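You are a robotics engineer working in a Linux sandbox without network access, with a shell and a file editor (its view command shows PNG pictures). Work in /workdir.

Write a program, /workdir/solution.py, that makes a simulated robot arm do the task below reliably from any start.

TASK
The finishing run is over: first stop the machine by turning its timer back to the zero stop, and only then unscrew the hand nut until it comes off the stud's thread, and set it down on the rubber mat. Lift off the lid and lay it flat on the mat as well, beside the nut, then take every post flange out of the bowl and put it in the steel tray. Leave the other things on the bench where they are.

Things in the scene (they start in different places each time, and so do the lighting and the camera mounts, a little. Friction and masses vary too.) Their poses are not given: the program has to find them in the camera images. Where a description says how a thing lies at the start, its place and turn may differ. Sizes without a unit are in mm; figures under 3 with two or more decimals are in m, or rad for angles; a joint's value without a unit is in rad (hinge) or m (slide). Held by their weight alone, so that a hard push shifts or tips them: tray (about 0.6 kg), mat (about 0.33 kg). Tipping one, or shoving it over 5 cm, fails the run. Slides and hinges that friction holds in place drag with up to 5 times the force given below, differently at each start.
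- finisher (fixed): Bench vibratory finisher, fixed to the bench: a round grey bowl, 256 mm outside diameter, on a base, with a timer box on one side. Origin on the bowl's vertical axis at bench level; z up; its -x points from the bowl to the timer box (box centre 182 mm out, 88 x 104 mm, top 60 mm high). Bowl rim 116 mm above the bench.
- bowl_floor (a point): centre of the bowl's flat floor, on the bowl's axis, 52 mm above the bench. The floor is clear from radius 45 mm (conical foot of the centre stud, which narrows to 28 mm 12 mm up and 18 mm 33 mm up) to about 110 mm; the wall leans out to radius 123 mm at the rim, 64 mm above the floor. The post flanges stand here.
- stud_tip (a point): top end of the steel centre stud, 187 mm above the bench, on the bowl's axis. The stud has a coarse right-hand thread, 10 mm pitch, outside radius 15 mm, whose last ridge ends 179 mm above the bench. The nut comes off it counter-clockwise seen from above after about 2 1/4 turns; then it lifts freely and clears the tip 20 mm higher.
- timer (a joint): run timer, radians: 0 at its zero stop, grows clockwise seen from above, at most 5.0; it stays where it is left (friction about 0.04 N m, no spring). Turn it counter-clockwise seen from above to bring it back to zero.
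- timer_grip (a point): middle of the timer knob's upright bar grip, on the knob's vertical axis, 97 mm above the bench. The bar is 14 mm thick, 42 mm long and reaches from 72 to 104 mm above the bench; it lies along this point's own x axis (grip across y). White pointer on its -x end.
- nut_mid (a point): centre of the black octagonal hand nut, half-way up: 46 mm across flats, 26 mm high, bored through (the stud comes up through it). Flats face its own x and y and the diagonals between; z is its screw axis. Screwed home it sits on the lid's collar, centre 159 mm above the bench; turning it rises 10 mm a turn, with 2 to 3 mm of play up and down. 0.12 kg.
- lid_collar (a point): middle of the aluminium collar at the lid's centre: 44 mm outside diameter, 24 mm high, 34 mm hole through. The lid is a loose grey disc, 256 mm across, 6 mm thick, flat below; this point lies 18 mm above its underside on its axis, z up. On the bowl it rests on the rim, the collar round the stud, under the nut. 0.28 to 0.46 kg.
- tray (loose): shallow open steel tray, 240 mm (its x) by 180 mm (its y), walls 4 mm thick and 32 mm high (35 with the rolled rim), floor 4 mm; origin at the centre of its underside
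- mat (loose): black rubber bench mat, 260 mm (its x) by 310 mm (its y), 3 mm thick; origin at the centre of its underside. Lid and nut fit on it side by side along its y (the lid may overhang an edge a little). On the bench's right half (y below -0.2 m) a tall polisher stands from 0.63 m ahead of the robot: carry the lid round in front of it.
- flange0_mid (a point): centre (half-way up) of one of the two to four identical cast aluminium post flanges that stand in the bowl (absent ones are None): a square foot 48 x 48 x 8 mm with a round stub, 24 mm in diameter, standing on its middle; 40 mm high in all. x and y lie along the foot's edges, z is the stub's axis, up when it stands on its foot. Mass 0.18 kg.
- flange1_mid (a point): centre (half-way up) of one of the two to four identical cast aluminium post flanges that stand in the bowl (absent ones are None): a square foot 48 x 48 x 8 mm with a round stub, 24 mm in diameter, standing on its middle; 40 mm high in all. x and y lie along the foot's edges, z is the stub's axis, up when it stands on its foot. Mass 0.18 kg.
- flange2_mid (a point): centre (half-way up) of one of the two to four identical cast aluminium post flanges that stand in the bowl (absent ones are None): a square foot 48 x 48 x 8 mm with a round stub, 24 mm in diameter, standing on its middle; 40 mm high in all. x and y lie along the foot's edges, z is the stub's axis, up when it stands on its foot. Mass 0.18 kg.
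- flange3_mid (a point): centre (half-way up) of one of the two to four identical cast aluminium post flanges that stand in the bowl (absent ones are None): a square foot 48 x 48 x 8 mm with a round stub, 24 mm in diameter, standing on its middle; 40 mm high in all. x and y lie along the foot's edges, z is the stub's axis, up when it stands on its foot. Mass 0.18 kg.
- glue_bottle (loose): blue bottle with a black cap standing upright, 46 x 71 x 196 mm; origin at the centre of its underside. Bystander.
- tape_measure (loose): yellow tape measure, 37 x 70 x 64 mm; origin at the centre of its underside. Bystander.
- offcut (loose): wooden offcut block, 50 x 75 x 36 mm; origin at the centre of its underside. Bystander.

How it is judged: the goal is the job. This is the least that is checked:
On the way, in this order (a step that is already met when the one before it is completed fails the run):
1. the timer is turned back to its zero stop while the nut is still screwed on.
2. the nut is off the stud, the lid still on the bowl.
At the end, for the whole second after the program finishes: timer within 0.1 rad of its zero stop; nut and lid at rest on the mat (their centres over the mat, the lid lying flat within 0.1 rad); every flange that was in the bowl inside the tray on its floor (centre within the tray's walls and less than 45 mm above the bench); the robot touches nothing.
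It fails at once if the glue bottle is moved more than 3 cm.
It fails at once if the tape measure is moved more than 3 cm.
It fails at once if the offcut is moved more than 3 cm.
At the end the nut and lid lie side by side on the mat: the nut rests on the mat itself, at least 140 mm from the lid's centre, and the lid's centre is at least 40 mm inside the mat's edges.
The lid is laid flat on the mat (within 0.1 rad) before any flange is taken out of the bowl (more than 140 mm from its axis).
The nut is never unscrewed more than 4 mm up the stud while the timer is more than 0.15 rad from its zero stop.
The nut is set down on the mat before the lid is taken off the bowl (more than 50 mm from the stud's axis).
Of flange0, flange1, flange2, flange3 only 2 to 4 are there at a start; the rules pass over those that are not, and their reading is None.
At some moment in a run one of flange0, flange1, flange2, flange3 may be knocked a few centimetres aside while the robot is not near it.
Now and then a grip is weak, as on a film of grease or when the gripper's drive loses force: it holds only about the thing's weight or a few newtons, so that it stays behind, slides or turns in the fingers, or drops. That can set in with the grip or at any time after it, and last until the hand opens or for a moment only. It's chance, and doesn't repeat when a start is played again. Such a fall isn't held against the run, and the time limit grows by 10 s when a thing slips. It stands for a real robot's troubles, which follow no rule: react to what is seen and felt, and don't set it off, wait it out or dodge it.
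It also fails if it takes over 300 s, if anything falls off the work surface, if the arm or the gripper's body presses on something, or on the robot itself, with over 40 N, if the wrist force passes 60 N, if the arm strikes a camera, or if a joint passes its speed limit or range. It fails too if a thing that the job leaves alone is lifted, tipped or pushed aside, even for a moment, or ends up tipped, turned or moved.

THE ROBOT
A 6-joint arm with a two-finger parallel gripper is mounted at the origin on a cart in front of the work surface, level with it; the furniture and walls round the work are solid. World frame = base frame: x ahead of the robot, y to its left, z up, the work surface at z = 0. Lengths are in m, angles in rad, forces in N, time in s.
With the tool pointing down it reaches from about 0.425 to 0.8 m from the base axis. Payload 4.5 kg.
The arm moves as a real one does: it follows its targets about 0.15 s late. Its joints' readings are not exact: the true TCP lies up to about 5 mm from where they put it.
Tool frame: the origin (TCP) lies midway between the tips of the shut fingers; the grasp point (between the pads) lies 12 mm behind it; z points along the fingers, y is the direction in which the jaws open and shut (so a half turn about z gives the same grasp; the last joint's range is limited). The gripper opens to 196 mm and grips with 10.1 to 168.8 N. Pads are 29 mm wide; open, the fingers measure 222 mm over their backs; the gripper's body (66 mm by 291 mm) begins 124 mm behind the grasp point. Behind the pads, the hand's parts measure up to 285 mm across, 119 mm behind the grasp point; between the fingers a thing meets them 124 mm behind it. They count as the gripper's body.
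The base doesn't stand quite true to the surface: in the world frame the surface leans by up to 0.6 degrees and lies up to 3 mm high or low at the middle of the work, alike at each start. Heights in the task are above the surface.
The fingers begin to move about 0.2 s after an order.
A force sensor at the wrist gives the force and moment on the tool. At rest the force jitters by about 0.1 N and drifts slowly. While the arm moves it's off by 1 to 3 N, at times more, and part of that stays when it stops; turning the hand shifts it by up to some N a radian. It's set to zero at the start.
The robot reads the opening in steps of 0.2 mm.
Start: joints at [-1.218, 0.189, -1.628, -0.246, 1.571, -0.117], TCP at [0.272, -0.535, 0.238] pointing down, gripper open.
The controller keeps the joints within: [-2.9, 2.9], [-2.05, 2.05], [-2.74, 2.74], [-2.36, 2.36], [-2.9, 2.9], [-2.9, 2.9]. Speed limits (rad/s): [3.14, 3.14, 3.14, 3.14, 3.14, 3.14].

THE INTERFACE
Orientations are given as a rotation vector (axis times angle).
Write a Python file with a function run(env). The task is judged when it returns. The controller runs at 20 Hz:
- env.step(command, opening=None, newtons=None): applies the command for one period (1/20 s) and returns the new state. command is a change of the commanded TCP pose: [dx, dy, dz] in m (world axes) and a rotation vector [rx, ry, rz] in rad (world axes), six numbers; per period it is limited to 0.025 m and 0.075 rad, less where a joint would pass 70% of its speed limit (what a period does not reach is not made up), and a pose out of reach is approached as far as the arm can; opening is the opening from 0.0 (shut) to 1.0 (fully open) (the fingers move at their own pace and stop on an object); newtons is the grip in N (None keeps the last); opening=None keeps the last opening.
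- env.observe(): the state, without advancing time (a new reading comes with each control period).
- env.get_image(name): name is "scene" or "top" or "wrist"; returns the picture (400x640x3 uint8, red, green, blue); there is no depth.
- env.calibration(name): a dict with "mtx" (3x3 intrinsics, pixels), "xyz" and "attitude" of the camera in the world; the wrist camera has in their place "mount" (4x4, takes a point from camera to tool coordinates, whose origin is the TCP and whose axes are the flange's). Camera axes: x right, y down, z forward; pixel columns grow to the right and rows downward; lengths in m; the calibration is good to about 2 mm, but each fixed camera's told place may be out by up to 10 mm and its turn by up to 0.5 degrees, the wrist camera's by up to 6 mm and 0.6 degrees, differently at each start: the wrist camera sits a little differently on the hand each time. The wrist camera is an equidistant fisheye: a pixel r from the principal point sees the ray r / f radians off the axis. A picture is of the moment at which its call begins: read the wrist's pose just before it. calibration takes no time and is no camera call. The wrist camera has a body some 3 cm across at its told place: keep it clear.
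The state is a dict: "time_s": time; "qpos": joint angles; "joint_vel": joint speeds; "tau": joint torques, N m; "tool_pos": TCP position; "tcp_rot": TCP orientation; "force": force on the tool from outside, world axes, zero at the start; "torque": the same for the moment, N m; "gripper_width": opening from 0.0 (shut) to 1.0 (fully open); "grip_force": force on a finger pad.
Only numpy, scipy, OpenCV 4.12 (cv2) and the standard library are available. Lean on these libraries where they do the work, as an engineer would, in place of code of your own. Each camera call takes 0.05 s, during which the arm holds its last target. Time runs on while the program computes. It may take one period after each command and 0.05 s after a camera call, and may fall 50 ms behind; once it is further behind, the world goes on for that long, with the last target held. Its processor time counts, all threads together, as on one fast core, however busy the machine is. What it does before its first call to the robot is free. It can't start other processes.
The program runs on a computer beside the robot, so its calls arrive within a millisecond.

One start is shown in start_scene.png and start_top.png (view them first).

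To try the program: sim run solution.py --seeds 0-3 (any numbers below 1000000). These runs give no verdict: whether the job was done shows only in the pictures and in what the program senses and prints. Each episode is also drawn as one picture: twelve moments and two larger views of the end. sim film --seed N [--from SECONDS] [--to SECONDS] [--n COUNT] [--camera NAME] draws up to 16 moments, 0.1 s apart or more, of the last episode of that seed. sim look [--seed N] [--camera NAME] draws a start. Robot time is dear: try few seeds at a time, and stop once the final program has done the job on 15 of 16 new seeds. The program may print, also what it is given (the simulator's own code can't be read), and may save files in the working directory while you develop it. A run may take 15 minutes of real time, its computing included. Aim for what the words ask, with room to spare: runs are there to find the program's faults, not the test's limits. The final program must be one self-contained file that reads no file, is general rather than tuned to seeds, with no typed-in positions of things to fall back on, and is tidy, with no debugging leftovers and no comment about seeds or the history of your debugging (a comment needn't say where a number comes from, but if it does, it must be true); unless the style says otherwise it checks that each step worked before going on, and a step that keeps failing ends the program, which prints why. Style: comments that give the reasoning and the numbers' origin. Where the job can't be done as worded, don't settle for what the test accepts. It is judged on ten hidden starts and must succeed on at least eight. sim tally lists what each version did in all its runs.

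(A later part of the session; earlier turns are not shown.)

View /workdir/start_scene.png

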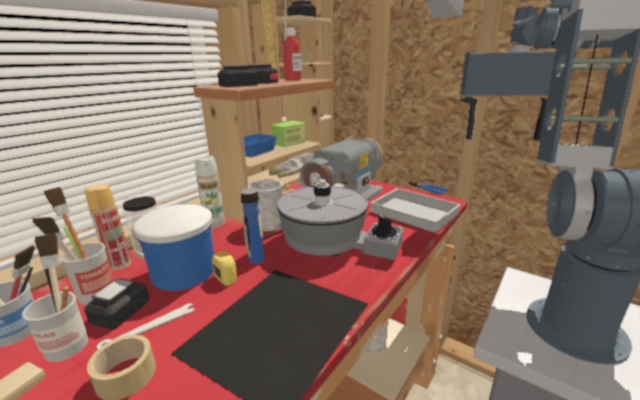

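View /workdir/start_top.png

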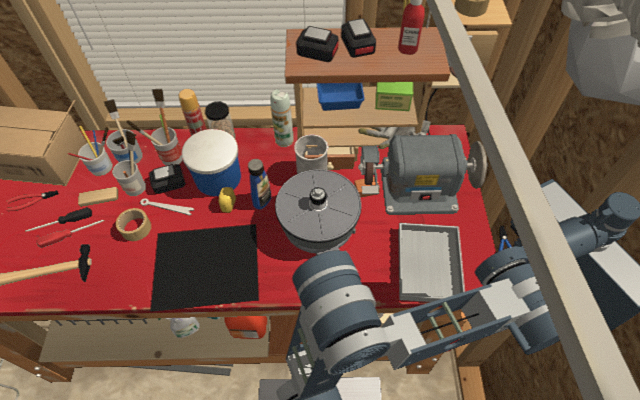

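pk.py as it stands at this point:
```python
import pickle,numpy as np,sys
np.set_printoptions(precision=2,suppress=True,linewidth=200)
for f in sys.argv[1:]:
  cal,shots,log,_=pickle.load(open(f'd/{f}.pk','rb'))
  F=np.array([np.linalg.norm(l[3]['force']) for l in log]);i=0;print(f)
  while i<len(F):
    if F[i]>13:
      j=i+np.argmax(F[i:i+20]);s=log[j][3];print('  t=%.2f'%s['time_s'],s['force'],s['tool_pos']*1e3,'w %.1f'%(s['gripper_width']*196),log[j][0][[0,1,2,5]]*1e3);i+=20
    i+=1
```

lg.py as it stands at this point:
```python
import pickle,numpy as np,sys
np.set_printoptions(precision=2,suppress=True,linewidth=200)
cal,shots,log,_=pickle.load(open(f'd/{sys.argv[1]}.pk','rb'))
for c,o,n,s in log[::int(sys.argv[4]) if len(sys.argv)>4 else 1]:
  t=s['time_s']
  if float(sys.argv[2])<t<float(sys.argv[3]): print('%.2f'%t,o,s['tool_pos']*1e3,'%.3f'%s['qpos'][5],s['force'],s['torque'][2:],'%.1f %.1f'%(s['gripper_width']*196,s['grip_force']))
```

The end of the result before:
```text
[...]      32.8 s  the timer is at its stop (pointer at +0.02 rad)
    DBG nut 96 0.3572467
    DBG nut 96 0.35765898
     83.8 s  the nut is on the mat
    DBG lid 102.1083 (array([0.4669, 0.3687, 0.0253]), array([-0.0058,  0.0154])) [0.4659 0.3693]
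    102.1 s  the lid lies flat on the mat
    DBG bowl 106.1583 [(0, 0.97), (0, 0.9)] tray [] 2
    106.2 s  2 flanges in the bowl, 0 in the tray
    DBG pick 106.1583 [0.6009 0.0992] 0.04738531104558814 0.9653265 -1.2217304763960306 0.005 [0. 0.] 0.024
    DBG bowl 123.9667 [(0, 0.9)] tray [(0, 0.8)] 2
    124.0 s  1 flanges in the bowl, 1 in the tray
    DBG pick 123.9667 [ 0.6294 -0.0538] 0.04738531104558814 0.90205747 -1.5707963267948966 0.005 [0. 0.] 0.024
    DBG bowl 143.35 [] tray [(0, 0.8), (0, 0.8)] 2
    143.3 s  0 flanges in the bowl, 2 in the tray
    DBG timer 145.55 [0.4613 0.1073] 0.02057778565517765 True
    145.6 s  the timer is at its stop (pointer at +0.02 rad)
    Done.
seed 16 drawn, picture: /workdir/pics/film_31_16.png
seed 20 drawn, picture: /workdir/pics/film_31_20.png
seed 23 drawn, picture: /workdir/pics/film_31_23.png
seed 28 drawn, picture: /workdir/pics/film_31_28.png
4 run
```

```bash
cd /workdir; python3 pk.py r389261; python3 lg.py r389261 57.5 77 5 | cut -c1-100
```

```text
r389261
  t=16.40 [-9.65  0.78 11.15] [623.52  25.46 182.37] w 0.4 [0.   0.   3.39 0.  ]
  t=23.71 [10.54  2.12 -7.67] [461.58 107.67  75.73] w 13.9 [-0. -0. -0.  0.]
  t=62.96 [  0.42   3.99 -16.48] [623.47  25.92 171.7 ] w 45.7 [0. 0. 0. 0.]
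  t=81.06 [-21.04  -4.08  34.52] [414.64 206.31  -1.4 ] w 45.7 [0.   0.   3.68 0.  ]
  t=98.21 [-9.33 -4.53 12.57] [466.25 369.28   7.21] w 43.1 [0.   0.   3.62 0.  ]
57.66 None [625.01  25.57 161.2 ] 2.193 [-0.25 -0.3   0.27] [0.] 64.0 0.0
57.91 None [624.62  25.59 159.95] 2.202 [-0.27 -0.25 -0.02] [-0.] 64.0 0.0
58.16 0.0 [624.54  25.6  159.6 ] 2.202 [-0.33 -0.31 -0.09] [0.] 64.0 0.0
58.41 None [624.52  25.6  159.53] 2.202 [-0.21 -0.31  0.09] [0.01] 50.3 0.0
58.66 None [624.54  25.6  159.54] 2.202 [-0.22 -0.73  0.34] [0.02] 45.7 50.0
58.91 None [624.58  25.6  159.61] 2.043 [-0.49 -0.41  4.23] [-0.02] 45.7 50.0
59.16 None [625.06  25.6  160.14] 1.706 [0.41 0.29 5.68] [-0.02] 45.7 50.0
59.41 None [625.04  25.62 160.6 ] 1.356 [0.44 2.19 5.2 ] [-0.03] 45.7 50.0
59.66 None [624.93  25.71 161.18] 1.006 [ 0.88 -0.35  5.85] [-0.02] 45.7 50.0
59.91 None [624.92  25.72 161.87] 0.656 [0.02 0.16 3.87] [-0.03] 45.7 50.0
60.16 None [624.94  25.73 162.56] 0.306 [0.08 0.97 3.83] [-0.03] 45.7 50.0
60.41 None [624.75  25.81 162.98] -0.044 [-0.36  3.37  3.63] [-0.03] 45.7 50.0
60.66 None [624.67  25.9  163.54] -0.394 [-0.05  1.02  3.52] [-0.01] 45.7 49.9
60.91 None [624.6   26.   164.13] -0.744 [-2.16  2.62  4.65] [-0.02] 45.7 50.0
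61.16 None [624.51  25.98 164.71] -1.094 [-1.92  1.87  5.41] [-0.03] 45.7 50.0
61.41 None [624.41  25.99 165.23] -1.443 [-3.62  1.66  4.38] [-0.01] 45.7 50.0
61.66 None [624.36  25.81 165.84] -1.794 [-1.49  0.53  3.12] [-0.] 45.7 49.9
61.91 None [623.85  25.82 167.2 ] -2.144 [ 0.22  0.76 -1.55] [-0.] 45.7 49.9
62.16 None [623.82  25.82 169.7 ] -2.494 [-0.37  0.08 -1.23] [0.01] 45.7 49.9
62.41 None [623.52  25.85 170.84] -2.765 [ 3.75  1.44 -7.74] [0.02] 45.7 49.9
62.66 None [623.46  25.88 171.3 ] -2.798 [  3.45   2.65 -11.28] [0.06] 45.7 49.9
62.91 None [623.47  25.91 171.62] -2.800 [  1.55   3.76 -15.95] [0.09] 45.7 49.9
63.16 None [626.26  25.32 175.96] -2.800 [-0.76  0.14 -0.29] [0.02] 63.3 0.0
63.41 None [625.37  25.38 186.84] -2.800 [-0.36  0.04 -0.  ] [0.01] 64.0 0.0
63.66 None [624.99  25.4  204.68] -2.790 [-0.6  -0.19  0.98] [0.03] 64.0 0.0
63.91 None [619.3   24.96 206.16] -2.604 [-0.51 -0.12  0.52] [0.01] 64.0 0.0
64.16 None [609.66  23.6  206.22] -2.273 [-0.35 -0.01 -0.94] [0.] 64.0 0.0
64.41 None [599.66  22.17 206.23] -1.928 [-0.53  1.11  0.76] [0.02] 64.0 0.0
64.66 None [589.63  20.74 206.23] -1.582 [ 0.18 -0.08 -0.3 ] [-0.] 64.0 0.0
64.91 None [579.62  19.29 206.24] -1.236 [-0.85  1.56  0.28] [-0.] 64.0 0.0
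65.16 None [569.6   17.85 206.26] -0.890 [ 0.07  0.24 -0.09] [0.01] 64.0 0.0
65.41 None [559.58  16.41 206.26] -0.544 [0.36 0.26 0.19] [-0.01] 64.0 0.0
65.66 None [550.36  15.09 206.28] -0.227 [ 0.15  0.54 -0.04] [-0.01] 64.0 0.0
65.91 None [547.01  14.57 206.22] -0.111 [0.1  0.22 0.26] [-0.01] 64.0 0.0
66.16 None [546.58  14.42 205.68] -0.103 [0.26 0.16 0.14] [-0.] 64.0 0.0
66.46 None [546.52  14.47 205.54] -0.102 [0.15 0.26 0.21] [-0.01] 64.0 0.0
66.71 None [546.52  14.47 205.53] -0.090 [ 0.2   0.3  -0.46] [0.03] 64.0 0.0
66.96 None [551.96  14.53 206.26] 0.097 [-0.34  0.18 -0.26] [0.02] 64.0 0.0
67.21 None [561.26  15.77 206.26] 0.432 [ 0.21 -0.48 -0.09] [0.] 64.0 0.0
67.46 None [570.93  17.13 206.27] 0.782 [ 0.34 -0.33 -0.02] [0.01] 64.0 0.0
67.71 None [580.63  18.48 206.3 ] 1.132 [ 0.02 -0.52  0.55] [-0.] 64.0 0.0
67.96 None [590.31  19.84 206.3 ] 1.483 [-0.01 -0.18 -0.36] [-0.01] 64.0 0.0
68.21 None [600.    21.19 206.31] 1.833 [-0.54 -1.03  0.22] [0.01] 64.0 0.0
68.46 None [609.68  22.55 206.31] 2.183 [-0.68  0.44  0.88] [0.] 64.0 0.0
68.71 None [619.07  23.86 206.32] 2.521 [-0.17 -0.12 -0.18] [-0.02] 64.0 0.0
68.96 None [623.51  24.52 205.18] 2.684 [-0.66 -0.11  0.08] [-0.] 64.0 0.0
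69.21 0.32653061224489793 [623.99  25.11 193.63] 2.699 [-0.18 -0.53 -0.21] [0.02] 64.0 0.0
69.46 None [624.05  25.38 189.81] 2.700 [-0.51 -0.67 -0.  ] [0.01] 64.0 0.0
69.71 None [624.05  25.42 189.64] 2.700 [-0.38 -0.61  0.21] [0.02] 64.0 0.0
69.96 None [624.    25.43 186.95] 2.700 [-0.72 -0.41  0.04] [0.02] 64.0 0.0
70.21 None [623.98  25.43 182.96] 2.700 [-0.52 -0.04  0.06] [0.01] 64.0 0.0
70.46 None [623.99  25.43 178.99] 2.700 [-0.42  0.19 -0.17] [0.] 64.0 0.0
70.71 None [624.    25.43 175.  ] 2.700 [-0.72 -0.03 -0.06] [0.01] 64.0 0.0
70.96 None [624.    25.46 171.01] 2.700 [-0.26  0.03 -0.26] [-0.01] 64.0 0.0
71.21 None [624.    25.47 167.  ] 2.700 [-0.35 -0.19  0.14] [0.01] 64.0 0.0
71.46 None [624.    25.47 163.  ] 2.700 [-0.26  0.02  0.38] [0.01] 64.0 0.0
71.71 None [623.94  25.46 159.8 ] 2.700 [-0.2  -0.15  0.17] [0.] 64.0 0.0
71.96 None [624.03  25.47 159.58] 2.700 [-0.25 -0.07  0.26] [-0.] 64.0 0.0
72.21 None [623.99  25.5  159.51] 2.700 [-0.26  0.07  0.01] [-0.] 45.7 50.0
72.46 None [624.01  25.49 159.53] 2.685 [-0.6  -0.25  0.24] [-0.02] 45.7 50.0
72.71 None [623.74  25.53 160.06] 2.410 [ 1.03  0.1  -0.84] [0.01] 45.7 50.0
72.96 None [623.69  25.51 162.32] 2.063 [ 2.98  0.61 -2.08] [0.01] 45.7 50.0
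73.21 None [623.76  25.53 164.92] 1.714 [ 2.68  1.65 -1.74] [-0.03] 45.7 50.0
73.46 None [623.8   25.58 167.5 ] 1.364 [ 3.23 -0.38 -2.14] [-0.01] 45.7 50.0
73.71 None [623.73  25.6  169.99] 1.014 [ 1.96  0.37 -0.81] [-0.01] 45.7 50.0
73.96 None [623.35  25.61 172.17] 0.664 [-0.53 -0.16 -2.  ] [0.01] 45.7 50.0
74.21 None [623.37  25.61 174.73] 0.314 [ 0.08 -0.32 -2.02] [0.01] 45.7 50.0
74.46 None [623.34  25.6  177.45] -0.036 [-0.52  1.26 -0.96] [-0.] 45.7 50.0
74.71 None [623.4   25.62 184.37] -0.386 [ 0.27  0.75 -0.7 ] [0.01] 45.7 50.0
74.96 None [623.45  25.61 192.41] -0.736 [-0.27 -0.2  -0.3 ] [-0.] 45.7 50.0
75.21 None [623.49  25.6  200.46] -1.086 [-0.36  0.66 -0.59] [0.01] 45.7 50.0
75.46 None [620.52  34.09 205.92] -1.225 [ 0.49 -2.46 -0.71] [0.03] 45.7 50.0
75.71 None [604.16  75.49 200.79] -0.985 [-0.2   0.55  2.35] [-0.] 45.7 50.0
75.96 None [588.4  113.55 160.05] -0.684 [ 0.48  0.03 -1.97] [0.02] 45.7 50.0
76.21 None [567.86 162.26 141.12] -0.358 [ 0.02  1.45 -2.67] [-0.] 45.7 50.0
76.46 None [526.73 194.07 140.65] -0.050 [0.62 1.23 0.48] [0.01] 45.7 50.0
76.71 None [467.24 201.44 141.04] 0.232 [-0.79 -0.65 -0.78] [0.01] 45.7 50.0
76.96 None [422.47 205.73 140.96] 0.443 [-2.39  0.56 -0.14] [-0.02] 45.7 50.0
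```

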